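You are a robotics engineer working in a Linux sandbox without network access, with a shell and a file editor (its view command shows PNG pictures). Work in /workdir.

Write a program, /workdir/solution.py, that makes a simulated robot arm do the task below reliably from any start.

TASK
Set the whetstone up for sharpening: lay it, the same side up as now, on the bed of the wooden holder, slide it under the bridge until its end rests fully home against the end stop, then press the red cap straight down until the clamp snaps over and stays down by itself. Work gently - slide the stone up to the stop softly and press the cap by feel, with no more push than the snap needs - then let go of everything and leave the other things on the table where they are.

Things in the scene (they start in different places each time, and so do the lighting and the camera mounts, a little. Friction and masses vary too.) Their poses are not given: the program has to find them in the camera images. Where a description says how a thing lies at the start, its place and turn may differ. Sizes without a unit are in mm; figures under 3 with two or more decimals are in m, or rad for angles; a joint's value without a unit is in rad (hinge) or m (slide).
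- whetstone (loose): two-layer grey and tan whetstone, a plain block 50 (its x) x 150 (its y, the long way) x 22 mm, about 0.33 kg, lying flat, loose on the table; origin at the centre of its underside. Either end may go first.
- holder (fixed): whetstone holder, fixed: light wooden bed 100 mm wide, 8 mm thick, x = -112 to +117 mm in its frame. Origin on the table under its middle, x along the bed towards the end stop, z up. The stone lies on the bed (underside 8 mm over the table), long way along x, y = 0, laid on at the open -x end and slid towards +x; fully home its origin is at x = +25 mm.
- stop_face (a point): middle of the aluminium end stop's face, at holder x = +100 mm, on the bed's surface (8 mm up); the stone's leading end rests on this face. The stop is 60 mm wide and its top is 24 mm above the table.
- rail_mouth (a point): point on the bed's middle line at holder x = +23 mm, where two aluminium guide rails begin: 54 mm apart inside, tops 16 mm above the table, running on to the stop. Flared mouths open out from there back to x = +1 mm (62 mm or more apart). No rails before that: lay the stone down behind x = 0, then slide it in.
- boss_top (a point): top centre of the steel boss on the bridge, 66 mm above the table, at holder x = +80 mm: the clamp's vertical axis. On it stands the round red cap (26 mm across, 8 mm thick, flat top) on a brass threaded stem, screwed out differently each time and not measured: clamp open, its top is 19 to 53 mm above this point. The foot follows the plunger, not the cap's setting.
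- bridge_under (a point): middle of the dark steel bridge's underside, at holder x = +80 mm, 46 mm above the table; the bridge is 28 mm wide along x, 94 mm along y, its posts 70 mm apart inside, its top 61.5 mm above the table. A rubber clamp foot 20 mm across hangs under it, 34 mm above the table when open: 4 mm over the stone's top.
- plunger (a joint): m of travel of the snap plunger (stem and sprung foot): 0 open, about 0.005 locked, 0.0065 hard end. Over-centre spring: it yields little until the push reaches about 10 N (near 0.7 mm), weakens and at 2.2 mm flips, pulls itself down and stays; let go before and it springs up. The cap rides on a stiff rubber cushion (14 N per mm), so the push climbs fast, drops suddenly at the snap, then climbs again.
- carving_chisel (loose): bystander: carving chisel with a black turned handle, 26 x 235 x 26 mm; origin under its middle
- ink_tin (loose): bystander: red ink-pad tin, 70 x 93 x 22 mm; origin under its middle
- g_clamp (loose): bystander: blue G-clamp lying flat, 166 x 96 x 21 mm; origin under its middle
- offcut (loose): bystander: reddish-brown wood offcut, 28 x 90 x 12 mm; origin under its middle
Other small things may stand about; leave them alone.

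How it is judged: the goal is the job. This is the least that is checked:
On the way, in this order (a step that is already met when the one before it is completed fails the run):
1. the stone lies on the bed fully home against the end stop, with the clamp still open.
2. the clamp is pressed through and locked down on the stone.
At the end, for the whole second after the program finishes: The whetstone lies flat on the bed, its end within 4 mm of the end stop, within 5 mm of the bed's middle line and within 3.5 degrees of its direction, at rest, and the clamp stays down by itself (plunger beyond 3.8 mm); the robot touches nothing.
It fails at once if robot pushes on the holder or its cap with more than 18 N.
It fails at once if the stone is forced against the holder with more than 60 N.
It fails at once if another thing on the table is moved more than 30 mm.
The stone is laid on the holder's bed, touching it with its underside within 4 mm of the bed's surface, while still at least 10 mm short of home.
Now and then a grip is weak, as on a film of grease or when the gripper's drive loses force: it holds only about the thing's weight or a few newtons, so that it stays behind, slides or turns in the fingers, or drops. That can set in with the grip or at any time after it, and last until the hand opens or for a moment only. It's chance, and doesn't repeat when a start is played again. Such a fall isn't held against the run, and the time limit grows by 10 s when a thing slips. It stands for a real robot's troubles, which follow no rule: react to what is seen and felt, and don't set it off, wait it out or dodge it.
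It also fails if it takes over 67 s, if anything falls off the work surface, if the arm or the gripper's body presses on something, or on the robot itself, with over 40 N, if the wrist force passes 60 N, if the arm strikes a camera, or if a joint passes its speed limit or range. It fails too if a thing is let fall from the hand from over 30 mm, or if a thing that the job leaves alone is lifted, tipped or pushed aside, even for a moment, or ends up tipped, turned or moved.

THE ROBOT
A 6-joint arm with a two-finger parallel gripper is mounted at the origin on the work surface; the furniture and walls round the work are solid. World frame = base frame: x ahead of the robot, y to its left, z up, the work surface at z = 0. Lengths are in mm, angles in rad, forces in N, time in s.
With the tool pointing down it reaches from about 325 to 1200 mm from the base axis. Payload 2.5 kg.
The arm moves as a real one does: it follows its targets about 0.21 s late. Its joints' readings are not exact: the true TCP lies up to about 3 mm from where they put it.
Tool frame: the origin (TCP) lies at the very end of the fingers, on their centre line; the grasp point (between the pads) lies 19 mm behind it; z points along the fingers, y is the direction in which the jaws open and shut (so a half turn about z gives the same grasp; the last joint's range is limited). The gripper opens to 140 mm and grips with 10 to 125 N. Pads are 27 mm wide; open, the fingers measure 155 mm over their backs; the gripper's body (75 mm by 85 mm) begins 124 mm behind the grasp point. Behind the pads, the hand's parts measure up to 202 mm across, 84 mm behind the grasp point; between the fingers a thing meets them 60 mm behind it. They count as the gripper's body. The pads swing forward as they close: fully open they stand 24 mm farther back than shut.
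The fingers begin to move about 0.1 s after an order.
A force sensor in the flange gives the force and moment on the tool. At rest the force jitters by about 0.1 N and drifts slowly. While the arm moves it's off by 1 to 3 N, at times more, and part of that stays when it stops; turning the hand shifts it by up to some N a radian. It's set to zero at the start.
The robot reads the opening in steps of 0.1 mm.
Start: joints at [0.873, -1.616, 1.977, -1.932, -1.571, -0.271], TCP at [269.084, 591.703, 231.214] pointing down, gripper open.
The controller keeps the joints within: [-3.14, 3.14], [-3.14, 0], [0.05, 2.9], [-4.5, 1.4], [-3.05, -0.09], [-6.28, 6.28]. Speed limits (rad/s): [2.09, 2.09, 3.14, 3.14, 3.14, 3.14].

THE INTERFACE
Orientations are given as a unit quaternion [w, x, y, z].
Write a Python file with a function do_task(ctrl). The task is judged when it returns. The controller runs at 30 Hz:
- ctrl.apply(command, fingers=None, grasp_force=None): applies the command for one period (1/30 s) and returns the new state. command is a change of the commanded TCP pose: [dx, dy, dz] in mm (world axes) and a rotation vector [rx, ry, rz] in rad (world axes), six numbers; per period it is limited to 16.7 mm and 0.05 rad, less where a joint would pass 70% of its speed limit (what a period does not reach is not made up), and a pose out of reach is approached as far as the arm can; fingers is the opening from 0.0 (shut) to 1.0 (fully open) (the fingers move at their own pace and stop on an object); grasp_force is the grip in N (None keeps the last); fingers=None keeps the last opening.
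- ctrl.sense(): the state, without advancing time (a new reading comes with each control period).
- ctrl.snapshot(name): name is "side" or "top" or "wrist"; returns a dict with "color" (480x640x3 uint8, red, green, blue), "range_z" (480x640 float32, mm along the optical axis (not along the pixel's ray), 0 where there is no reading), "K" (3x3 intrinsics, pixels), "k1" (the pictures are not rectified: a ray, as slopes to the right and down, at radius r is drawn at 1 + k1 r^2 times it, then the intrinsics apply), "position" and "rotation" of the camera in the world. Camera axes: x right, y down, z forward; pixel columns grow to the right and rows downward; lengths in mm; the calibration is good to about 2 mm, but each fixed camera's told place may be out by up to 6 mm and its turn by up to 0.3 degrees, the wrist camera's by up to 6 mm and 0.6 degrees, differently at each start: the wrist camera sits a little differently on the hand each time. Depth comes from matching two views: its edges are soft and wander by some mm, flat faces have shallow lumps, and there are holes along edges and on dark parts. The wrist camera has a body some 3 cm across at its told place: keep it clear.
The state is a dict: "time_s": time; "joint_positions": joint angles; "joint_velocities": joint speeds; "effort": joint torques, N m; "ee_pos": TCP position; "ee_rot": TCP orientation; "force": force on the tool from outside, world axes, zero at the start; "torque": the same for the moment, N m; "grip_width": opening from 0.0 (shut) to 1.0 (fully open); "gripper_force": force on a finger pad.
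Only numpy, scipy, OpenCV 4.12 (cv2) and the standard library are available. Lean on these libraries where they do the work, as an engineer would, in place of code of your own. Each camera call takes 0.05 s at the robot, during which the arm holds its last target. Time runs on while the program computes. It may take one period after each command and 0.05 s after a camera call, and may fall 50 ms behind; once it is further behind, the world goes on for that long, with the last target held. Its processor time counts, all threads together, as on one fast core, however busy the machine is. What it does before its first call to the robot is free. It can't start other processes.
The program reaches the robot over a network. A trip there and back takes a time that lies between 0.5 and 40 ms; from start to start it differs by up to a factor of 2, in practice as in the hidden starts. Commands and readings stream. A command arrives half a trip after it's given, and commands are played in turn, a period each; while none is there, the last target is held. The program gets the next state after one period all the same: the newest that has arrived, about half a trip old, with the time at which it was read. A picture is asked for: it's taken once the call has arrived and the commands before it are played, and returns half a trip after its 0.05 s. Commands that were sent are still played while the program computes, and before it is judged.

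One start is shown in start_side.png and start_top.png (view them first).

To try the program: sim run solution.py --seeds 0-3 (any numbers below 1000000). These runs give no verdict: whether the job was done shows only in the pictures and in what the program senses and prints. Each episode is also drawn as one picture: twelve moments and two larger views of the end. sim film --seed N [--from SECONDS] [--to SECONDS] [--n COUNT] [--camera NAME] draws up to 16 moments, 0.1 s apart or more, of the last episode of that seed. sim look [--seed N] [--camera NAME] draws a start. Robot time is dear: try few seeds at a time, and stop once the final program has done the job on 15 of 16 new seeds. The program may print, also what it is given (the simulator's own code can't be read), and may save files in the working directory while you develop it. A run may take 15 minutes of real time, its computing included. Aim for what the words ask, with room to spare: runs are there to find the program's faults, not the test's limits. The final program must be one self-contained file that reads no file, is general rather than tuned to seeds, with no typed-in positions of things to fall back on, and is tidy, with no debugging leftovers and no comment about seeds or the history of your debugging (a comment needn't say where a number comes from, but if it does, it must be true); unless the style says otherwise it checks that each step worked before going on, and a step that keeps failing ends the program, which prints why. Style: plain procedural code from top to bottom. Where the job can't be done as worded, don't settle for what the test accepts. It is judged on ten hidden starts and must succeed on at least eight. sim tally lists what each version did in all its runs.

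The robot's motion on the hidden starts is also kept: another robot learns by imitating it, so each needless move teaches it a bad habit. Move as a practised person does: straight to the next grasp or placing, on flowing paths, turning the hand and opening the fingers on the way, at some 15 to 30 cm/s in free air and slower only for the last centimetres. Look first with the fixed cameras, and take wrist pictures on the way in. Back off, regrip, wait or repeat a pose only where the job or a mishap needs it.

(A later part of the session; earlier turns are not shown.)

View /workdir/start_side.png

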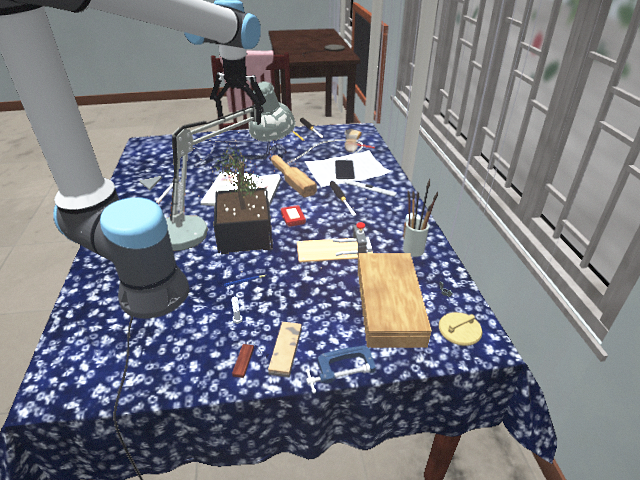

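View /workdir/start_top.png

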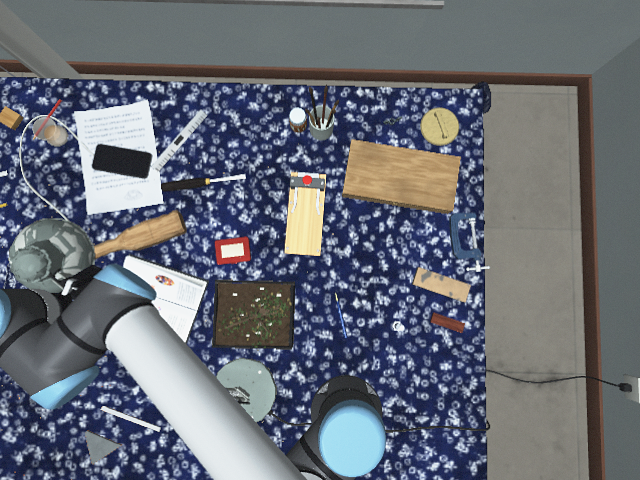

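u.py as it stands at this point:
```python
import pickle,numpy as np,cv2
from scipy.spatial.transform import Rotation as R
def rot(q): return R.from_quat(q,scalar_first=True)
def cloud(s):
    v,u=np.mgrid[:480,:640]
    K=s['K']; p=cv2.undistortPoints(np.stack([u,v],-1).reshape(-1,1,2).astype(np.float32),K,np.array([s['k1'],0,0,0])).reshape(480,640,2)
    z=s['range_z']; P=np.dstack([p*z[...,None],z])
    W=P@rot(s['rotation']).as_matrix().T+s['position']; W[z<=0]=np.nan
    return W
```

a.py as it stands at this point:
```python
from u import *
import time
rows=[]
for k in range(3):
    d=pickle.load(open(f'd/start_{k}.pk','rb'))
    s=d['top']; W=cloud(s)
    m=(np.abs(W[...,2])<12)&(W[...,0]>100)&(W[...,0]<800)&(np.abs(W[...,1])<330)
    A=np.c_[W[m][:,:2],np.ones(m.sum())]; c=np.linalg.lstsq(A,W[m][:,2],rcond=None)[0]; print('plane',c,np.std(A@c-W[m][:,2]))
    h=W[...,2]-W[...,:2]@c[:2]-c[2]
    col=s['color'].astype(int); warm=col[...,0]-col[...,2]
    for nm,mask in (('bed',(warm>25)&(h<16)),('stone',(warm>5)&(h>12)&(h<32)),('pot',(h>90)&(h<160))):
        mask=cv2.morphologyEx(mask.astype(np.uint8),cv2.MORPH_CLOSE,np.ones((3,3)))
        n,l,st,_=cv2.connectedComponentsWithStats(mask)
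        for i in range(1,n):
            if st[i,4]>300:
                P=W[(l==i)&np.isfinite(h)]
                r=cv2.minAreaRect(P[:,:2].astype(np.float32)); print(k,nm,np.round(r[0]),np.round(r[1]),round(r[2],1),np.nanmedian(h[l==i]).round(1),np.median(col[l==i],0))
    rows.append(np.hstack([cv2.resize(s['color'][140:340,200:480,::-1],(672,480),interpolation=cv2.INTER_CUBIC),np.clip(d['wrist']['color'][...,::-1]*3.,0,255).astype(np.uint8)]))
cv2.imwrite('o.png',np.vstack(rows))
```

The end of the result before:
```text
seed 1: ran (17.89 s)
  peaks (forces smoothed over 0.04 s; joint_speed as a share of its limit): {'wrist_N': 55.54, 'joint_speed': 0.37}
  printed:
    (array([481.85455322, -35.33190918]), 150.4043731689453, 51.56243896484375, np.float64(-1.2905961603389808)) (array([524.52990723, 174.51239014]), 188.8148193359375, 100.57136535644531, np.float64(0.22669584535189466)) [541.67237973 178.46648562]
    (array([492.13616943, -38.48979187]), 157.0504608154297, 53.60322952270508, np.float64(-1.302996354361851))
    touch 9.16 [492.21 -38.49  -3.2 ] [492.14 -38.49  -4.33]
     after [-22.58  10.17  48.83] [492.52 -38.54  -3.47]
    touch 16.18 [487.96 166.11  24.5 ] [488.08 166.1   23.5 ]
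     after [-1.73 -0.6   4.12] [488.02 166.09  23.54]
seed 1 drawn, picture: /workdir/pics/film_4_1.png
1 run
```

```bash
cd /workdir; cat > a.py <<'E'
from u import *
np.set_printoptions(suppress=True,linewidth=200,precision=2)
S=pickle.load(open('d/ex_0.pk','rb')); L=S['L']
for a,b in((0,1.6),(8.9,10.1),(10.3,11.4),(15.8,17)):
    print(L[(L[:,0]>a)&(L[:,0]<b)][:,[0,3,6,7,8,9,10,11,12,13,14]])
print(L[::8][:,[0,4,5,6,7,8,9,13,14]])
ks=['fly','moving','hover','pre','grip','lift','carry','over','laid']
im=[S[k]['color'][...,::-1] for k in ks]
cv2.imwrite('o.png',np.vstack([np.hstack(im[i:i+3]) for i in range(0,9,3)]))
im=[cv2.applyColorMap(np.clip((np.nan_to_num(cloud(S[k])[...,2],nan=-20)+20)/100*255,0,255).astype(np.uint8),cv2.COLORMAP_TURBO) for k in ks]
cv2.imwrite('o2.png',np.vstack([np.hstack(im[i:i+3]) for i in range(0,9,3)]))
E
python3 a.py
```

View /workdir/o.png

View /workdir/o2.png

View /workdir/pics/film_4_1.png

```text
[[  0.16 231.67 231.2    0.04   0.23  -0.1    0.     0.     0.01 140.04   0.  ]
 [  0.19 233.01 231.21   0.06  -0.03  -0.08  -0.     0.01   0.01 140.04   0.  ]
 [  0.23 235.15 231.23  -0.08  -0.17  -0.26  -0.     0.    -0.   140.04   0.  ]
 [  0.26 238.03 231.29  -0.15   0.2   -0.41  -0.02  -0.    -0.   140.04   0.  ]
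 [  0.29 241.58 231.55  -0.    -0.12  -0.56  -0.02   0.01   0.   140.04   0.  ]
 [  0.33 245.72 232.13   0.07   0.27  -0.53   0.02   0.01  -0.01 140.04   0.  ]
 [  0.36 250.39 233.16   0.29   0.14  -0.88  -0.    -0.01  -0.01 140.04   0.  ]
 [  0.39 255.51 234.68  -0.19  -0.01  -0.88  -0.01   0.    -0.02 140.04   0.  ]
 [  0.42 261.02 236.79  -0.05   0.35  -0.87  -0.01  -0.01   0.   140.04   0.  ]
 [  0.46 266.85 239.47  -0.4   -0.08  -1.16   0.     0.     0.01 140.04   0.  ]
 [  0.49 272.92 242.73  -0.04   0.1   -0.79  -0.01   0.02   0.   140.04   0.  ]
 [  0.53 279.16 246.47   0.05   0.74  -0.69   0.02  -0.     0.   140.04   0.  ]
 [  0.56 285.51 250.74   0.5    0.69  -0.16  -0.    -0.01   0.01 140.04   0.  ]
 [  0.59 291.9  255.43  -0.04   0.26  -0.9   -0.02  -0.01   0.01 140.04   0.  ]
 [  0.62 298.25 260.52   0.17   0.76  -0.97  -0.01  -0.02  -0.01 140.04   0.  ]
 [  0.66 304.5  265.92   0.44   0.25  -1.16   0.01   0.01  -0.01 140.04   0.  ]
 [  0.69 310.57 271.58  -0.03   0.25  -1.25  -0.01  -0.01   0.01 140.04   0.  ]
 [  0.72 316.39 277.45  -0.17  -0.03  -1.98   0.    -0.03   0.01 140.04   0.  ]
 [  0.76 321.9  283.45  -0.19   0.7   -1.37   0.     0.01   0.01 140.04   0.  ]
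 [  0.79 327.02 289.49  -0.09   0.42  -0.23   0.     0.02   0.   140.04   0.  ]
 [  0.82 331.69 295.56  -0.12   0.1   -0.41  -0.01   0.01   0.   140.04   0.  ]
 [  0.86 335.84 301.53  -0.54   0.18  -0.54  -0.02  -0.01   0.   140.04   0.  ]
 [  0.89 339.38 307.36   0.14  -0.07  -0.07  -0.01  -0.    -0.   140.04   0.  ]
 [  0.93 342.26 312.95  -0.54   0.42  -0.27  -0.    -0.     0.01 140.04   0.  ]
 [  0.96 344.41 318.31   0.55   0.27  -0.16  -0.01  -0.02   0.   140.04   0.  ]
 [  0.99 345.74 323.26   0.17  -0.04   0.27   0.     0.01  -0.01 140.04   0.  ]
 [  1.02 346.21 327.84  -0.38  -0.05   0.44   0.     0.     0.01 140.04   0.  ]
 [  1.06 346.21 331.9   -0.37  -0.43   0.88  -0.02   0.01   0.01 140.04   0.  ]
 [  1.09 346.21 335.37  -0.4    0.46   0.99  -0.01   0.02   0.   140.04   0.  ]
 [  1.12 346.2  338.24   0.2    0.29   0.46   0.01   0.    -0.01 140.04   0.  ]
 [  1.16 346.2  340.47  -0.48   0.18   0.03   0.04   0.01  -0.   137.68   0.  ]
 [  1.19 346.2  342.16  -0.35   0.58  -0.23   0.06   0.02   0.01 130.08   0.  ]
 [  1.23 346.2  343.33  -0.43   0.61   0.08   0.08   0.04   0.02 121.83   0.  ]
 [  1.26 346.2  344.16  -0.13   1.35  -0.2    0.1    0.02   0.02 113.45   0.  ]
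 [  1.29 346.2  344.76  -0.29   1.14   0.55   0.1    0.03   0.02 105.19   0.  ]
 [  1.32 346.2  345.17  -0.32   1.44   0.22   0.1    0.04  -0.    96.81   0.  ]
 [  1.36 346.19 345.48  -0.18   1.02  -0.05   0.12   0.06   0.    88.56   0.  ]
 [  1.39 346.19 345.67   0.22   0.96  -0.17   0.12   0.02   0.    80.17   0.  ]
 [  1.43 346.19 345.84   0.65   1.5   -0.48   0.12   0.04   0.01  72.18   0.  ]
 [  1.46 346.19 345.94  -0.08   1.84  -0.53   0.1    0.04   0.01  70.22   0.  ]
 [  1.49 346.18 345.99  -0.66   1.28   0.31   0.12   0.04   0.01  70.09   0.  ]
 [  1.52 346.18 346.03  -0.35   0.87   0.26   0.1    0.05   0.    69.95   0.  ]
 [  1.56 346.18 346.11  -1.19   0.88   0.19   0.1    0.03  -0.    69.95   0.  ]
 [  1.59 346.17 346.2   -1.54   1.9   -0.54   0.1    0.03   0.01  69.95   0.  ]]
[[  8.93  -3.17  -2.08  -6.3    3.64   0.39  -0.01   0.02  -0.09  69.95   0.  ]
 [  8.96  -3.33  -2.26  -6.21   3.77   0.23  -0.01   0.04  -0.1   69.95   0.  ]
 [  8.99  -3.5   -2.42  -5.9    3.88   0.2   -0.02   0.02  -0.1   69.95   0.  ]
 [  9.03  -3.67  -2.57  -5.81   3.58   0.24  -0.01   0.05  -0.1   69.95   0.  ]
 [  9.06  -3.83  -2.76  -5.98   3.58   0.22  -0.03   0.03  -0.1   69.95   0.  ]
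 [  9.09  -4.    -2.9   -5.96   3.56   0.23  -0.     0.04  -0.1   69.95   0.  ]
 [  9.12  -4.17  -3.08  -6.23   3.79   0.36   0.     0.03  -0.11  69.95   0.03]
 [  9.16  -4.33  -3.2   -7.75   4.86   6.68   0.54   0.49  -0.02  69.95   3.06]
 [  9.19  -4.33  -3.29 -11.85   6.49  14.98   1.12   1.79   0.02  69.95   7.27]
 [  9.22  -4.33  -3.36 -16.03   8.54  24.33   1.79   3.36   0.01  70.09  11.95]
 [  9.26  -4.33  -3.41 -20.02  10.19  32.5    2.37   4.75  -0.    70.09  15.94]
 [  9.29  -4.33  -3.42 -23.07  11.83  38.16   2.77   5.8   -0.01  70.09  18.87]
 [  9.32  -4.33  -3.43 -24.88  12.19  42.24   3.04   6.53  -0.01  70.09  20.86]
 [  9.36  -4.33  -3.46 -26.09  12.6   44.7    3.24   7.04  -0.03  70.09  22.23]
 [  9.39  -4.33  -3.48 -27.03  13.21  46.67   3.36   7.39  -0.02  70.09  23.18]
 [  9.43  -4.33  -3.45 -27.81  13.54  47.93   3.44   7.66  -0.04  70.09  23.83]
 [  9.46  -4.33  -3.48 -27.93  13.41  48.46   3.51   7.83  -0.04  70.09  24.27]
 [  9.49  -4.33  -3.47 -28.46  13.88  49.49   3.52   7.95  -0.04  70.09  24.59]
 [  9.53  -4.05  -3.46 -28.71  13.51  49.88   3.55   8.03  -0.03  70.09  24.8 ]
 [  9.56  -3.27  -3.48 -28.52  13.73  50.49   3.6    8.11  -0.05  70.09  24.94]
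 [  9.59  -2.09  -3.46 -28.48  13.64  49.58   3.54   8.02  -0.06  70.09  24.61]
 [  9.62  -0.62  -3.43 -26.4   12.48  44.45   3.19   7.22  -0.04  70.09  21.93]
 [  9.66   1.06  -3.37 -21.02   9.42  29.64   2.15   4.99  -0.    70.09  14.53]
 [  9.69   2.83  -3.22 -10.22   5.11   7.03   0.53   1.48   0.01  69.95   3.42]
 [  9.72   4.61  -2.89  -5.59   3.32  -0.23   0.     0.03  -0.1   69.95   0.  ]
 [  9.76   6.28  -2.2   -6.03   3.53   0.09   0.01   0.04  -0.1   69.95   0.  ]
 [  9.79   7.76  -1.25  -5.96   3.24   0.15  -0.     0.04  -0.11  69.95   0.  ]
 [  9.82   8.94  -0.08  -5.88   3.66  -0.05   0.03   0.04  -0.12  69.95   0.  ]
 [  9.86   9.72   1.25  -5.86   3.55  -0.17   0.     0.04  -0.1   69.95   0.  ]
 [  9.89  10.     2.66  -5.61   3.4   -0.16   0.01   0.03  -0.09  69.95   0.  ]
 [  9.93  10.     4.08  -6.1    3.69  -0.11   0.     0.04  -0.08  69.95   0.  ]
 [  9.96  10.     5.38  -6.04   3.44   0.02   0.01   0.04  -0.1   69.95   0.  ]
 [  9.99  10.     6.52  -6.15   3.51  -0.33  -0.01   0.03  -0.08  69.95   0.  ]
 [ 10.03  10.     7.46  -5.79   3.53  -0.     0.01   0.03  -0.08  69.95   0.  ]
 [ 10.06  10.     8.18  -5.63   3.71   0.16   0.01   0.03  -0.08  69.95   0.  ]
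 [ 10.09  10.     8.7   -5.45   3.72   0.05   0.01   0.03  -0.09  69.95   0.  ]]
[[ 10.32  10.     9.9   -5.62   3.53   0.01   0.01   0.04  -0.09  69.95   0.  ]
 [ 10.36  10.     9.94  -5.73   3.64  -0.29   0.03   0.04  -0.08  67.73   0.  ]
 [ 10.39  10.     9.94 -17.05  -2.02   7.4   -1.69   3.76  -0.17  60.13   4.43]
 [ 10.43  10.     9.95  -6.07   2.74   0.02   0.12  -0.48  -0.13  51.88   1.79]
 [ 10.46  10.    10.43  -3.88   4.56  11.58   0.35  -0.06  -0.08  47.55  57.44]
 [ 10.49  10.    10.51  -7.05   4.88  10.34   0.46   0.48  -0.1   47.55  57.47]
 [ 10.53  10.    10.51  -7.     4.98   9.99   0.46   0.39  -0.1   47.55  57.42]
 [ 10.56  10.    10.5   -6.39   4.92   9.83   0.45   0.35  -0.1   47.55  57.41]
 [ 10.59  10.    10.52  -6.62   4.92   9.73   0.44   0.33  -0.11  47.55  57.41]
 [ 10.62  10.    10.51  -6.45   4.86   9.76   0.44   0.31  -0.11  47.55  57.4 ]
 [ 10.66  10.    10.53  -6.38   5.14  10.     0.43   0.3   -0.1   47.55  57.4 ]
 [ 10.69  10.    10.52  -6.29   4.82   9.62   0.42   0.32  -0.11  47.55  57.4 ]
 [ 10.72  10.    10.52  -6.35   4.69   9.35   0.43   0.3   -0.11  47.55  57.4 ]
 [ 10.76  10.    10.52  -6.64   4.81   9.56   0.44   0.32  -0.12  47.55  57.39]
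 [ 10.79  10.    10.53  -6.2    4.68   9.79   0.42   0.3   -0.11  47.55  57.39]
 [ 10.82  10.    10.51  -6.55   4.85   9.41   0.44   0.3   -0.1   47.55  57.39]
 [ 10.86  10.    10.51  -6.14   4.89   9.6    0.44   0.3   -0.12  47.55  57.39]
 [ 10.89  10.    10.51  -6.43   5.02   9.57   0.43   0.29  -0.12  47.55  57.39]
 [ 10.93  10.    10.51  -6.35   4.71   9.68   0.43   0.3   -0.1   47.55  57.39]
 [ 10.96  10.    10.52  -6.07   5.22   9.68   0.44   0.28  -0.1   47.55  57.39]
 [ 10.99  10.    10.51  -5.99   4.76   9.37   0.44   0.28  -0.1   47.55  57.39]
 [ 11.03  10.    10.51  -6.04   5.02   9.66   0.42   0.3   -0.09  47.55  57.39]
 [ 11.06  10.    10.5   -6.28   4.79   9.53   0.4    0.28  -0.1   47.55  57.39]
 [ 11.16  10.31  10.53  -6.21   4.99   9.33   0.42   0.29  -0.11  47.55  57.39]
 [ 11.19  11.2   10.52  -6.31   4.97   9.61   0.43   0.29  -0.11  47.55  57.39]
 [ 11.22  12.59  10.53  -6.01   4.48   8.65   0.38   0.18  -0.11  47.55  57.32]
 [ 11.26  14.42  10.56  -3.89   3.83   4.28   0.05  -0.53  -0.1   47.42  57.63]
 [ 11.29  16.6   10.64  -4.31   3.22  -1.44  -0.06  -0.29  -0.1   47.42  58.1 ]
 [ 11.32  19.07  10.8   -5.52   3.79  -4.3    0.01   0.07  -0.09  47.42  58.27]
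 [ 11.36  21.76  11.25  -5.57   3.91  -4.29   0.04   0.09  -0.09  47.29  58.29]
 [ 11.39  24.6   12.15  -5.27   3.64  -4.67   0.01   0.06  -0.09  47.29  58.29]]
[[15.82 25.33 26.19 -2.96 -0.77 -2.84 -0.02  0.05 -0.02 47.42 58.36]
 [15.85 25.17 26.02 -3.14 -0.59 -2.09 -0.02  0.05 -0.01 47.42 58.37]
 [15.88 25.   25.84 -3.49 -0.78 -2.13 -0.04  0.06 -0.02 47.42 58.38]
 [15.92 24.83 25.71 -3.19 -0.52 -1.98 -0.08  0.05  0.   47.42 58.35]
 [15.95 24.67 25.57 -3.48 -0.94 -1.83 -0.04  0.05 -0.03 47.42 58.36]
 [15.98 24.5  25.41 -3.57 -0.81 -1.6  -0.04  0.07 -0.   47.42 58.36]
 [16.02 24.33 25.25 -3.42 -0.91 -1.29 -0.04  0.07 -0.02 47.42 58.37]
 [16.05 24.17 25.1  -3.68 -0.85 -1.19 -0.04  0.09  0.   47.42 58.38]
 [16.08 24.   24.94 -3.64 -1.19 -1.08 -0.05  0.11 -0.01 47.42 58.39]
 [16.12 23.83 24.78 -3.89 -1.07 -0.97 -0.06  0.13 -0.   47.42 58.4 ]
 [16.15 23.67 24.65 -3.51 -0.97 -0.6  -0.05  0.13  0.   47.42 58.38]
 [16.18 23.5  24.5  -3.87 -0.86 -0.35 -0.06  0.11 -0.01 47.42 58.38]
 [16.22 23.5  24.33 -3.92 -1.47 -0.13 -0.06  0.14  0.   47.42 58.39]
 [16.25 23.5  24.16 -4.   -1.2  -0.13 -0.07  0.17 -0.01 47.42 58.4 ]
 [16.28 23.5  23.99 -3.97 -1.29 -0.04 -0.08  0.18  0.   47.42 58.41]
 [16.32 23.5  23.87 -3.96 -0.91  0.42 -0.12  0.18  0.01 47.42 58.38]
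 [16.35 23.5  23.77 -4.18 -1.35  0.38 -0.11  0.18 -0.01 47.42 58.39]
 [16.38 23.5  23.7  -3.93 -1.32  0.53 -0.1   0.17 -0.01 47.42 58.39]
 [16.42 23.5  23.63 -3.93 -1.08  0.44 -0.07  0.17 -0.01 47.42 58.39]
 [16.45 23.5  23.59 -4.07 -1.39  0.7  -0.12  0.24 -0.   47.42 58.39]
 [16.48 23.5  23.56 -4.33 -1.66  1.   -0.11  0.21  0.01 47.42 58.39]
 [16.52 23.5  23.54 -4.5  -1.41  0.63 -0.12  0.23 -0.02 47.42 58.39]]
[[  0.16 269.07 591.7  231.2    0.04   0.23  -0.1  140.04   0.  ]
 [  0.42 268.98 591.56 236.79  -0.05   0.35  -0.87 140.04   0.  ]
 [  0.69 269.16 591.8  271.58  -0.03   0.25  -1.25 140.04   0.  ]
 [  0.96 269.34 592.01 318.31   0.55   0.27  -0.16 140.04   0.  ]
 [  1.23 269.52 591.12 343.33  -0.43   0.61   0.08 121.83   0.  ]
 [  1.49 275.98 571.06 345.99  -0.66   1.28   0.31  70.09   0.  ]
 [  1.76 293.   520.45 346.39  -2.29   0.06  -0.03  69.95   0.  ]
 [  2.02 317.56 447.05 346.58  -2.87  -0.17  -0.41  69.95   0.  ]
 [  2.29 345.98 361.37 346.53  -2.47   0.67   0.98  69.95   0.  ]
 [  2.62 375.84 268.55 346.25  -5.31   2.18   0.92  69.95   0.  ]
 [  2.89 400.1  194.91 346.13  -6.08   2.29   0.38  69.95   0.  ]
 [  3.16 419.1  135.46 346.03  -5.06   1.88  -0.08  69.95   0.  ]
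 [  3.42 428.55 105.03 345.91  -5.14   3.68   0.33  69.95   0.  ]
 [  3.69 432.57  93.96 335.07  -6.4    3.72   0.31  69.95   0.  ]
 [  3.96 440.95  72.8  298.65  -6.73   4.15  -0.56  69.95   0.  ]
 [  4.22 452.94  42.26 245.44  -5.5    3.4   -0.24  69.95   0.  ]
 [  4.56 465.9    7.97 185.74  -5.44   3.9    1.05  69.95   0.  ]
 [  4.83 475.66 -18.13 140.    -5.54   3.92  -0.55  69.95   0.  ]
 [  5.09 480.84 -32.77 114.23  -6.02   3.49  -0.06  69.95   0.  ]
 [  5.36 481.77 -35.14 110.25  -5.86   4.03   0.34  69.95   0.  ]
 [  5.69 482.28 -35.44 107.38  -6.1    3.53   0.72  69.95   0.  ]
 [  5.96 484.82 -36.26  84.02  -6.42   3.58   0.2   69.95   0.  ]
 [  6.22 488.6  -37.44  46.25  -5.83   4.46   0.39  69.95   0.  ]
 [  6.49 491.29 -38.24  16.04  -5.56   3.26  -0.93  69.95   0.  ]
 [  6.76 492.02 -38.44   8.54  -5.85   3.82   0.45  69.95   0.  ]
 [  7.03 492.15 -38.47   7.38  -5.94   3.82   0.5   69.95   0.  ]
 [  7.29 492.13 -38.48   6.07  -5.74   3.29   0.41  69.95   0.  ]
 [  7.56 492.15 -38.46   4.75  -5.91   3.41   0.32  69.95   0.  ]
 [  7.83 492.14 -38.47   3.41  -5.7    3.94   0.7   69.95   0.  ]
 [  8.09 492.15 -38.48   2.09  -5.79   3.44   0.75  69.95   0.  ]
 [  8.36 492.15 -38.48   0.76  -5.59   3.27   0.33  69.95   0.  ]
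 [  8.62 492.13 -38.47  -0.59  -5.53   3.37   0.47  69.95   0.  ]
 [  8.89 492.12 -38.47  -1.93  -5.78   3.28   0.4   69.95   0.  ]
 [  9.16 492.21 -38.49  -3.2   -7.75   4.86   6.68  69.95   3.06]
 [  9.43 492.5  -38.53  -3.45 -27.81  13.54  47.93  70.09  23.83]
 [  9.69 492.28 -38.47  -3.22 -10.22   5.11   7.03  69.95   3.42]
 [  9.96 492.17 -38.5    5.38  -6.04   3.44   0.02  69.95   0.  ]
 [ 10.29 492.19 -38.51   9.85  -5.28   3.5   -0.19  69.95   0.  ]
 [ 10.56 492.76 -38.72  10.5   -6.39   4.92   9.83  47.55  57.41]
 [ 10.82 492.76 -38.72  10.51  -6.55   4.85   9.41  47.55  57.39]
 [ 11.16 492.78 -38.72  10.53  -6.21   4.99   9.33  47.55  57.39]
 [ 11.43 491.74 -38.29  13.42  -5.44   3.74  -4.76  47.29  58.29]
 [ 11.69 491.94 -38.39  31.69  -6.17   3.53  -4.16  47.29  58.29]
 [ 11.96 491.98 -38.4   43.49  -5.63   3.44  -3.24  47.29  58.29]
 [ 12.28 491.85 -38.19  44.71  -5.57   3.23  -3.86  47.29  58.29]
 [ 12.55 491.74 -30.2   44.75  -5.39   2.78  -2.96  47.29  58.36]
 [ 12.82 491.37  -7.07  44.78  -5.26   2.25  -3.39  47.29  58.37]
 [ 13.08 490.77  27.15  44.77  -5.94   2.42  -3.73  47.29  58.37]
 [ 13.42 489.81  76.71  44.75  -5.22   1.2   -3.96  47.29  58.36]
 [ 13.68 489.12 107.26  44.76  -3.74  -0.75  -4.05  47.29  58.37]
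 [ 13.95 488.44 139.07  44.75  -4.08   0.05  -3.6   47.29  58.36]
 [ 14.22 487.94 160.    44.76  -2.94  -0.53  -3.62  47.29  58.36]
 [ 14.48 487.76 165.65  44.74  -3.31  -0.38  -4.05  47.29  58.36]
 [ 14.88 487.8  166.12  44.58  -2.78  -0.61  -3.35  47.29  58.36]
 [ 15.15 487.85 166.12  36.84  -3.1   -1.13  -3.54  47.29  58.36]
 [ 15.42 487.67 166.11  27.94  -2.56  -0.8   -3.47  47.29  58.35]
 [ 15.68 487.75 166.12  26.67  -3.01  -0.5   -3.26  47.29  58.32]
 [ 15.95 487.85 166.11  25.57  -3.48  -0.94  -1.83  47.42  58.36]
 [ 16.22 487.95 166.1   24.33  -3.92  -1.47  -0.13  47.42  58.39]
 [ 16.48 488.   166.11  23.56  -4.33  -1.66   1.    47.42  58.39]]
```

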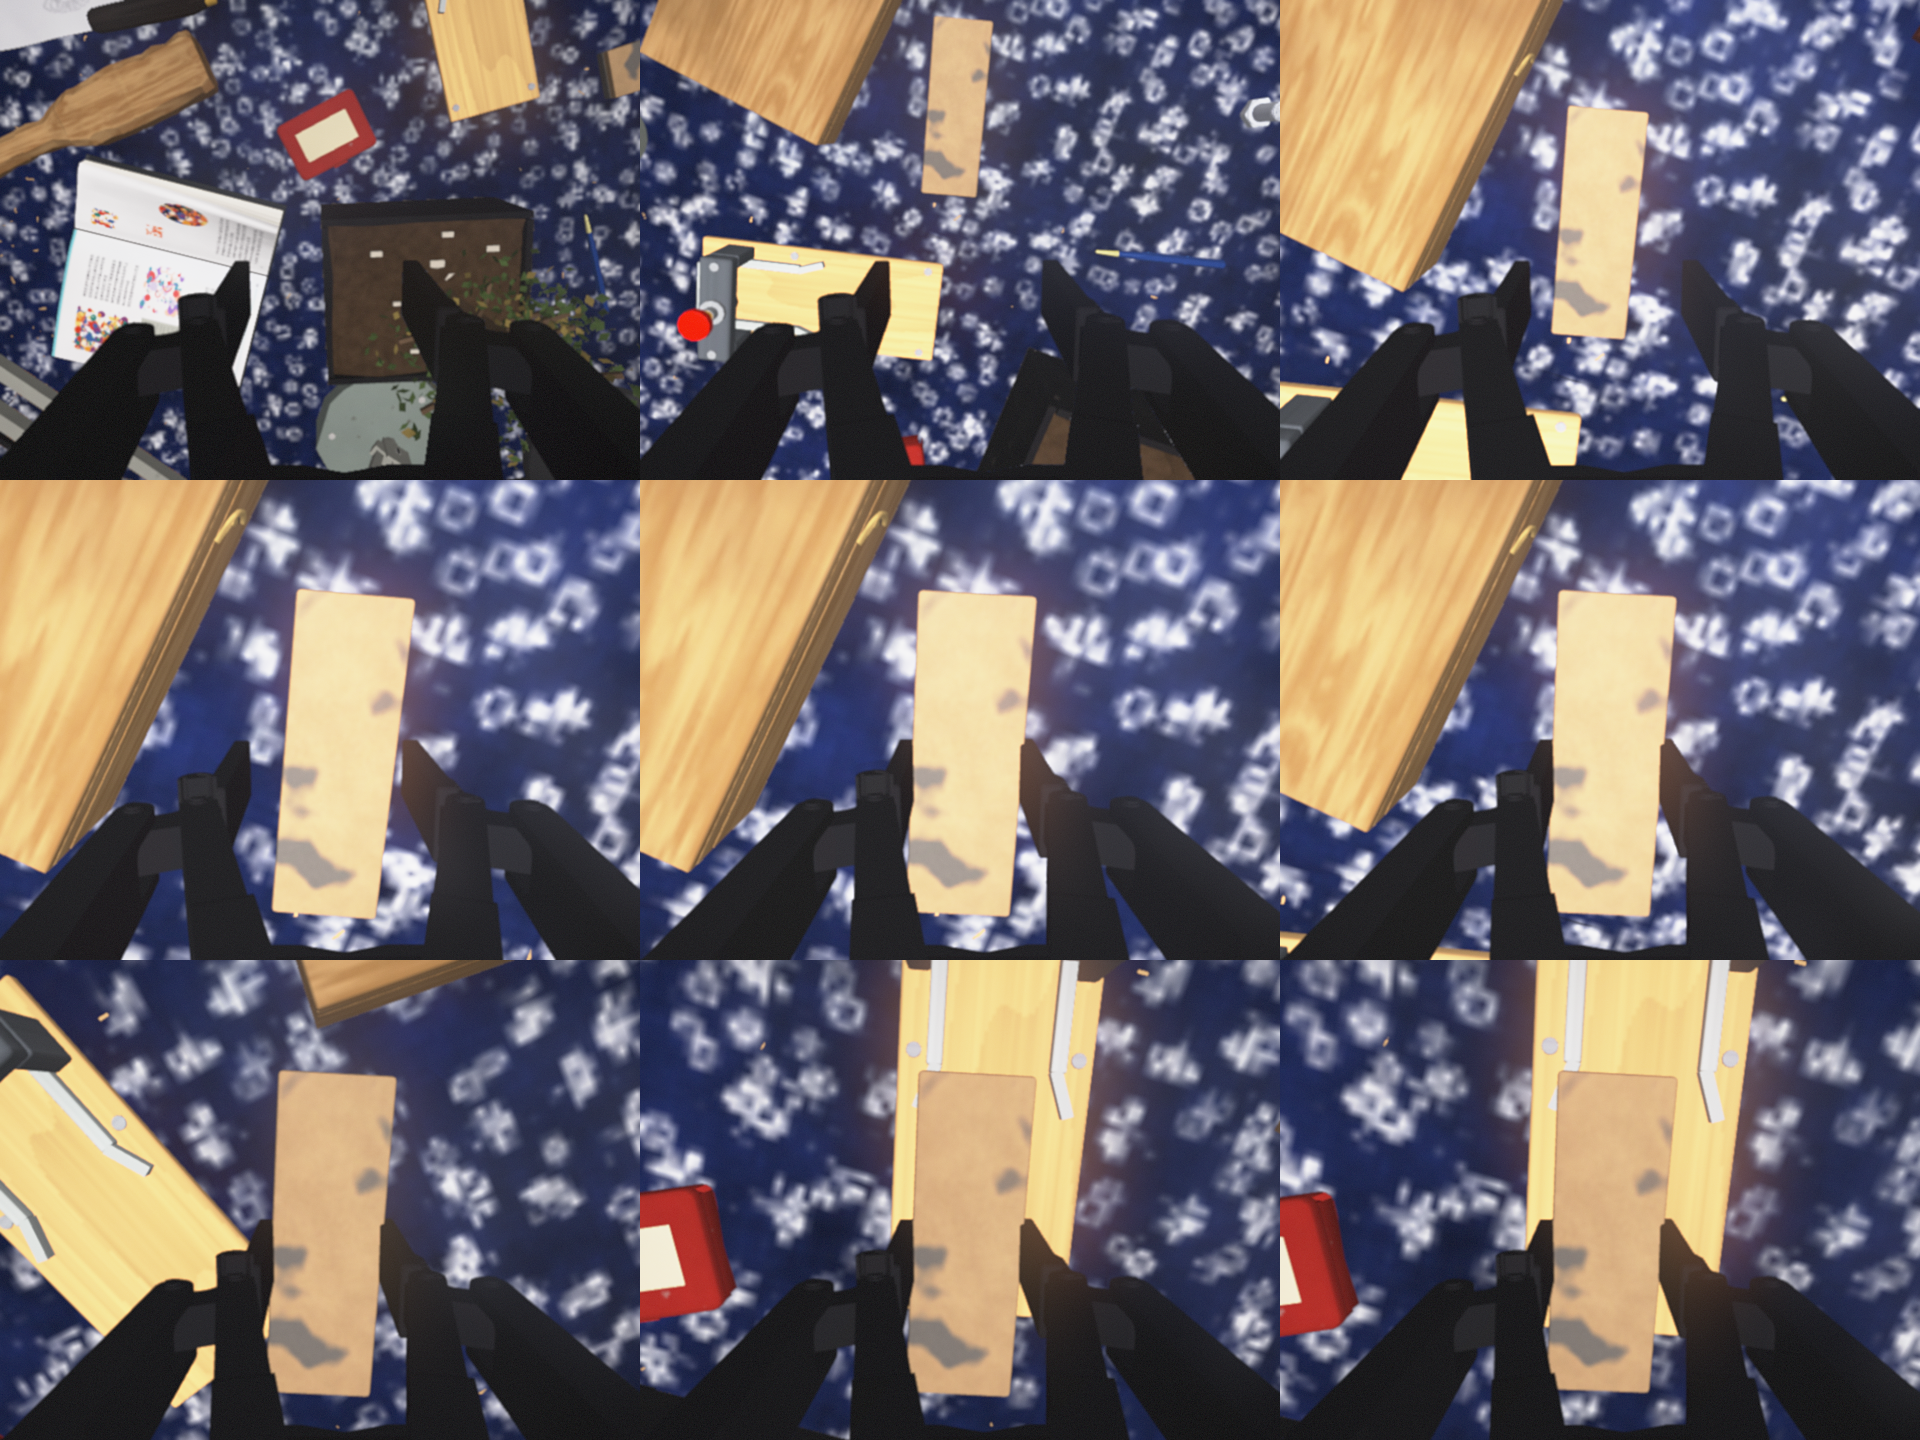

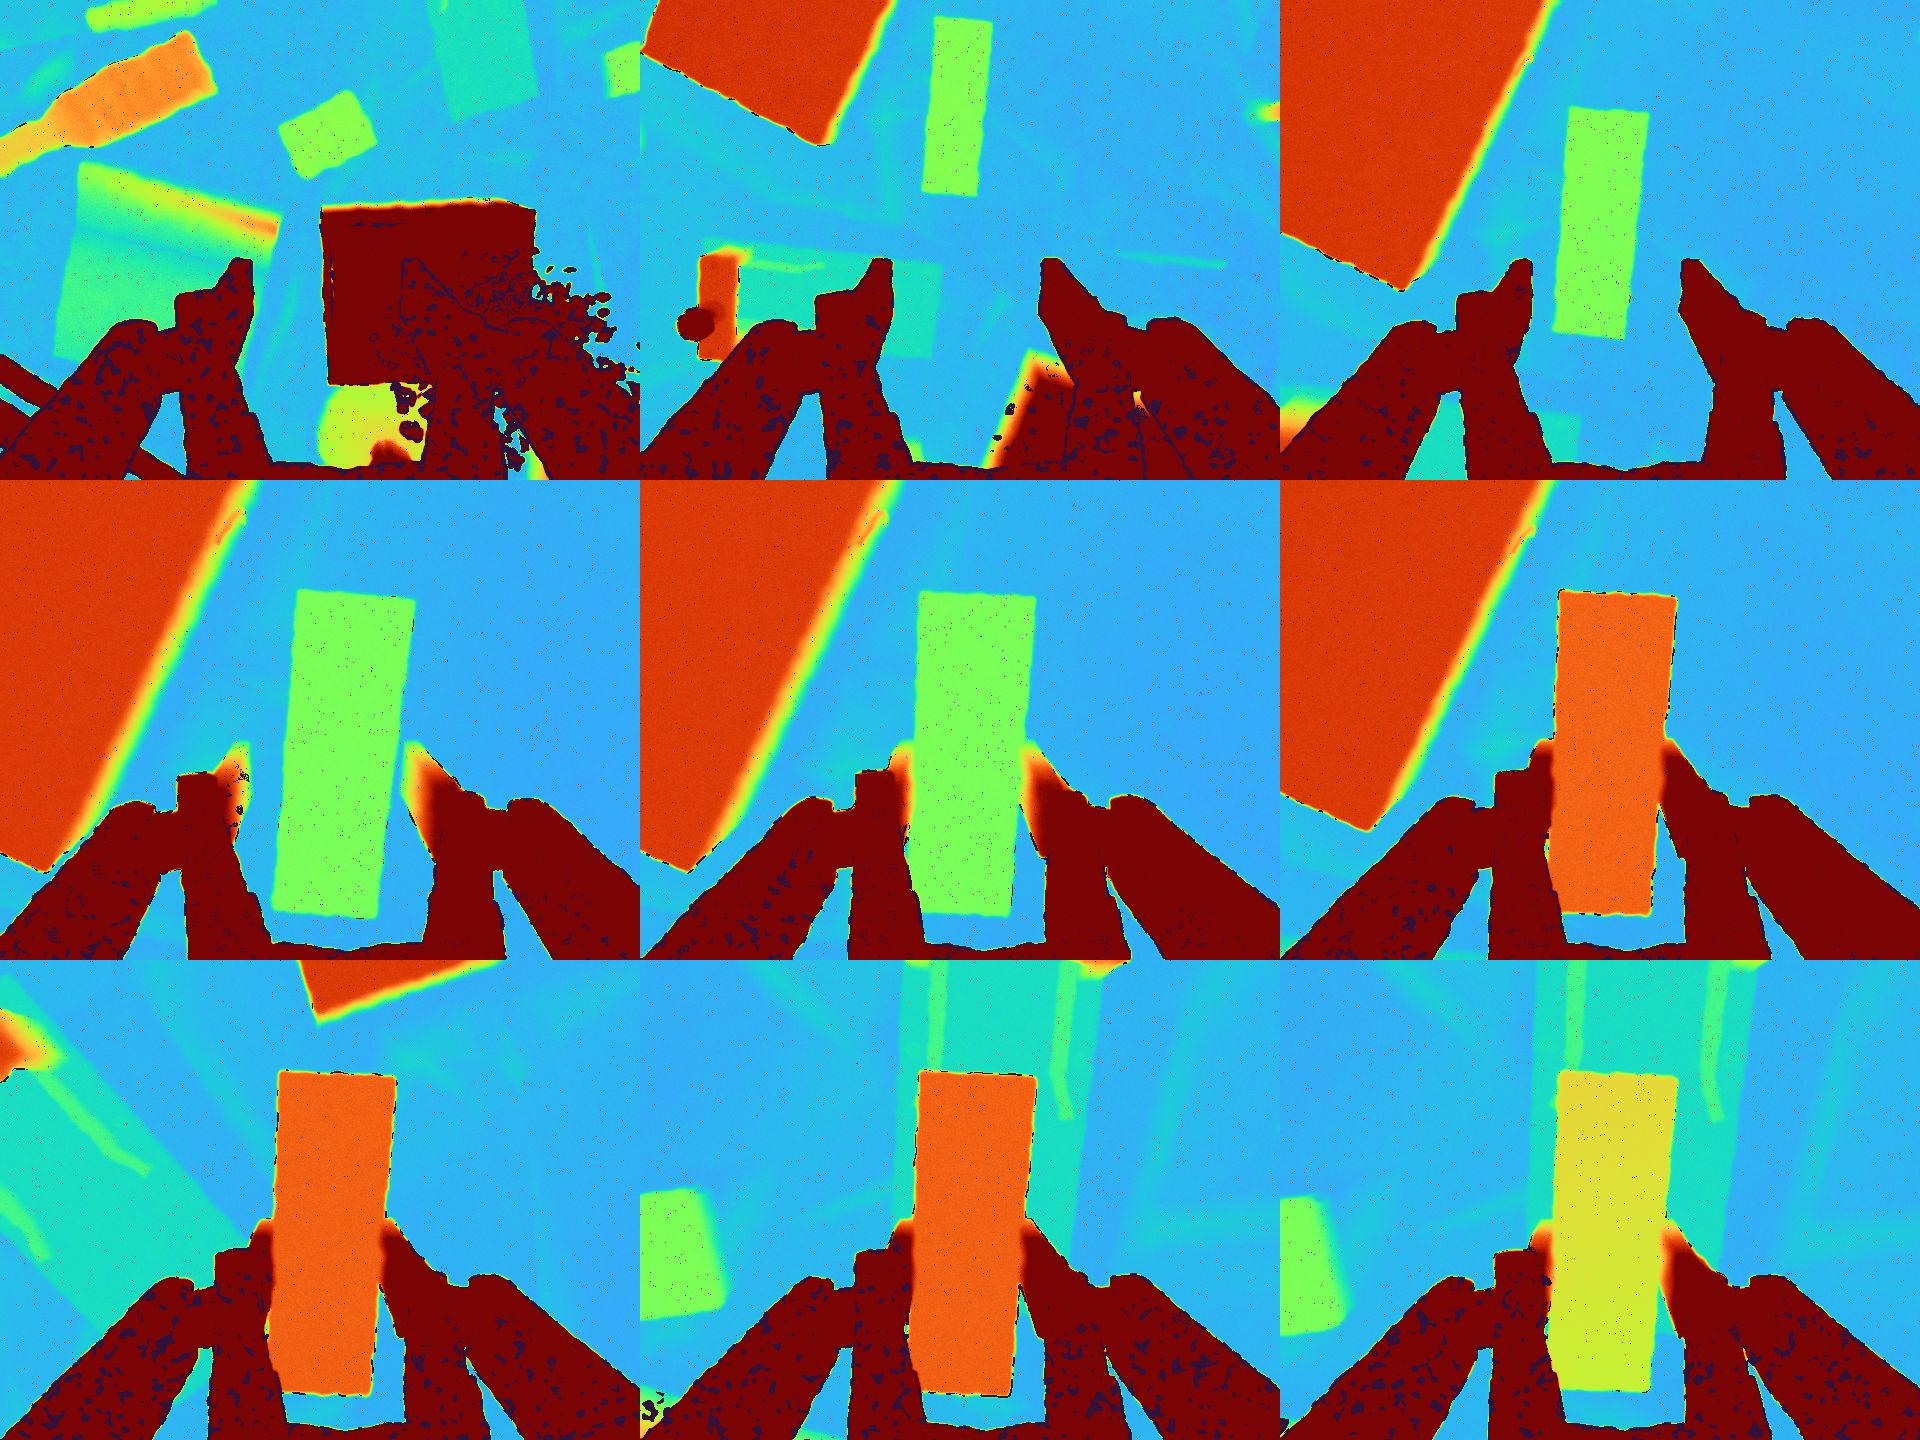

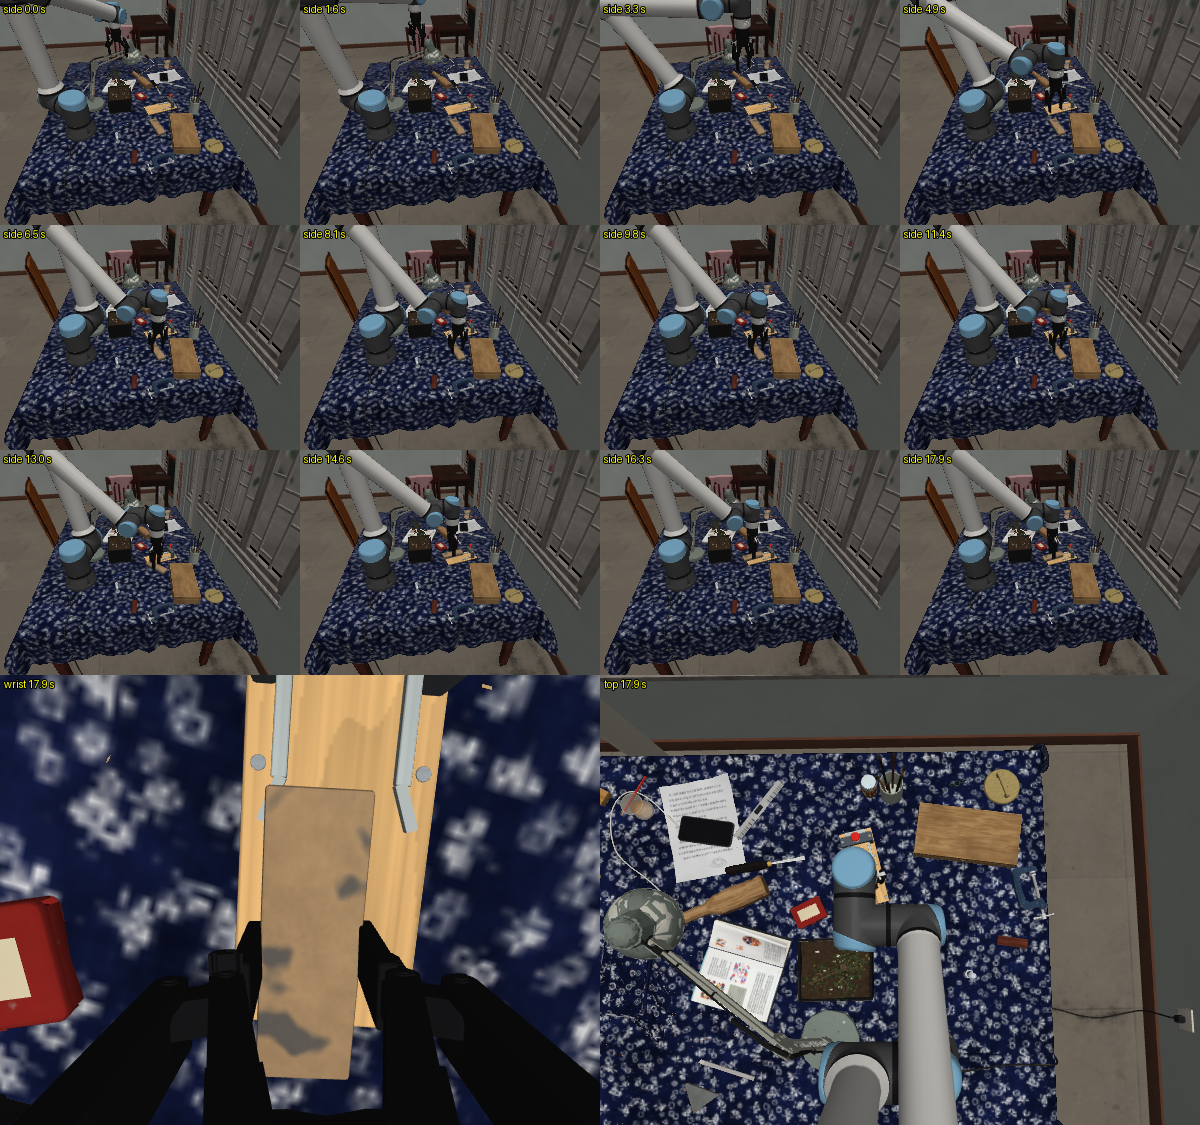

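```bash
cd /workdir; cat > a.py <<'E'
from u import *
from scipy.optimize import least_squares
np.set_printoptions(suppress=True,linewidth=200,precision=2)
S=pickle.load(open('d/ex_0.pk','rb'))
def plane(P):
    A=np.c_[P[:,:2]-P[:,:2].mean(0),np.ones(len(P))]
    c=least_squares(lambda c:A@c-P[:,2],[0,0,np.median(P[:,2])],loss='cauchy',f_scale=.5).x
    return np.r_[np.degrees(c[:2]),c[2],np.median(np.abs(A@c-P[:,2]))]
for k,z in (('fly',22),('moving',22),('hover',22),('pre',22),('grip',22),('lift',57),('carry',57),('over',57),('laid',35)):
    s=S[k];W=cloud(s)[::4,::4]; Rc=rot(s['rotation']); Rt=rot(s['st']['ee_rot'])
    m=(np.abs(W[...,2]-z)<8); n,l,st,_=cv2.connectedComponentsWithStats(cv2.erode(cv2.medianBlur(m.astype(np.uint8),3),np.ones((3,3)))); i=1+np.argmax(st[1:,4]*(st[1:,2]<45)); P=W[(l==i)&m]
    print(k,'table',plane(W[np.abs(W[...,2])<7]),'stone',plane(P),cv2.minAreaRect(P[:,:2].astype(np.float32))[0], Rt.inv().apply(s['position']-s['st']['ee_pos']))
def rect(s,o,h,z,xs,ys):
    X,Y=np.meshgrid(xs,ys,indexing='ij'); P=np.dstack([o[0]+X*np.cos(h)-Y*np.sin(h),o[1]+X*np.sin(h)+Y*np.cos(h),X*0+z])
    c=(P-s['position'])@rot(s['rotation']).as_matrix(); p=c[...,:2]/c[...,2:]; p*=1+s['k1']*(p**2).sum(2,keepdims=True)
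    uv=(p*s['K'][0,0]+s['K'][:2,2]).astype(np.float32)
    return cv2.remap(s['color'][...,::-1].copy(),uv,None,1)
o,h=S['o']; s=S['over'];W=cloud(s); print('bed',np.nanmedian(W[20:90,330:400,2]),'rail',np.nanmedian(W[20:90,295:300,2]))
o=o+[9,-7]
a=rect(s,o,h,np.nanmedian(W[20:90,330:400,2])+8,np.arange(80,-100,-.2),np.arange(70,-70,-.2))
b=rect(S['moving'],o,h,16,np.arange(130,-130,-.2889),np.arange(100,-100,-.2889))[:900]
for i in range(0,900,50): cv2.line(a,(0,i),(15,i),(0,0,255)); cv2.putText(a,str(80-i//5),(16,i+4),0,.4,(0,255,0))
for i in range(0,700,50): cv2.line(a,(i,0),(i,15),(0,0,255)); cv2.putText(a,str(70-i//5),(i-8,28),0,.4,(0,255,0))
cv2.imwrite('o.png',np.hstack([a,b]))
# pot face
for k in('top','fly'):
    W=cloud(S[k]); m=(W[...,1]>190)&(W[...,1]<300)&(W[...,0]>315)&(W[...,0]<365); P=W[m]
    print(k,[(x,int(((P[:,0]>x)&(P[:,0]<x+3)).sum()),np.percentile(P[(P[:,0]>x)&(P[:,0]<x+3),2],[10,50,90]).round().tolist()) for x in range(321,360,3) if ((P[:,0]>x)&(P[:,0]<x+3)).any()])
E
python3 a.py
```

View /workdir/o.png

```text
fly table [0.03 0.05 4.9  0.8 ] stone [-0.61  0.12 18.21  0.93] (218.77542114257812, 580.1195068359375) [  59.85  -31.22 -224.55]
moving table [0.25 0.06 4.46 0.69] stone [ 0.26  0.08 26.35  0.56] (493.724853515625, -41.12440490722656) [  61.44  -10.2  -235.33]
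hover table [ 0.35 -0.02  3.98  0.63] stone [ 0.36  0.02 25.87  0.5 ] (493.2721252441406, -41.34154510498047) [  68.06  -10.3  -224.61]
pre table [0.56 0.11 3.61 0.57] stone [ 0.25 -0.08 25.35  0.44] (491.6701354980469, -41.76573944091797) [  68.14  -10.31 -224.3 ]
grip table [0.48 0.06 3.49 0.57] stone [ 0.37 -0.07 25.38  0.44] (497.66595458984375, -40.08518981933594) [  68.12  -10.32 -224.52]
lift table [ 0.4  -0.02  3.64  0.59] stone [ 0.14  0.08 59.16  0.43] (497.59259033203125, -39.356689453125) [  68.13  -10.31 -224.38]
carry table [0.18 0.1  4.29 0.67] stone [-0.05  0.03 59.52  0.43] (494.9627685546875, 67.43121337890625) [  71.68    0.45 -224.53]
over table [-0.08 -0.1   4.51  0.77] stone [-0.1   0.03 59.48  0.45] (489.41485595703125, 171.9131317138672) [  68.1   -10.22 -224.5 ]
laid table [-0.1  -0.08  4.48  0.76] stone [ 2.05  1.6  38.7   0.45] (489.4825134277344, 170.89337158203125) [  68.12  -10.3  -224.53]
bed 11.600415735314925 rail 19.597254403929625
top [(321, 47, [106.0, 110.0, 117.0]), (324, 55, [103.0, 110.0, 115.0]), (327, 52, [90.0, 107.0, 113.0]), (330, 51, [86.0, 104.0, 114.0]), (333, 44, [70.0, 84.0, 107.0]), (336, 25, [38.0, 50.0, 101.0]), (339, 44, [11.0, 18.0, 33.0]), (342, 46, [-2.0, 3.0, 9.0]), (345, 47, [-4.0, -1.0, 3.0]), (348, 47, [-4.0, -1.0, 4.0]), (351, 47, [-5.0, -1.0, 4.0]), (354, 42, [-5.0, -1.0, 3.0]), (357, 41, [-6.0, -1.0, 3.0])]
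fly [(321, 382, [113.0, 115.0, 118.0]), (324, 376, [113.0, 114.0, 117.0]), (327, 394, [112.0, 114.0, 118.0]), (330, 418, [110.0, 113.0, 119.0]), (333, 266, [112.0, 115.0, 447.0]), (336, 488, [117.0, 121.0, 464.0]), (339, 1520, [59.0, 436.0, 466.0]), (342, 2567, [13.0, 98.0, 467.0]), (345, 1174, [5.0, 452.0, 476.0]), (348, 1350, [5.0, 457.0, 480.0]), (351, 1352, [5.0, 458.0, 483.0]), (354, 1820, [6.0, 458.0, 487.0]), (357, 2203, [7.0, 464.0, 491.0])]
```

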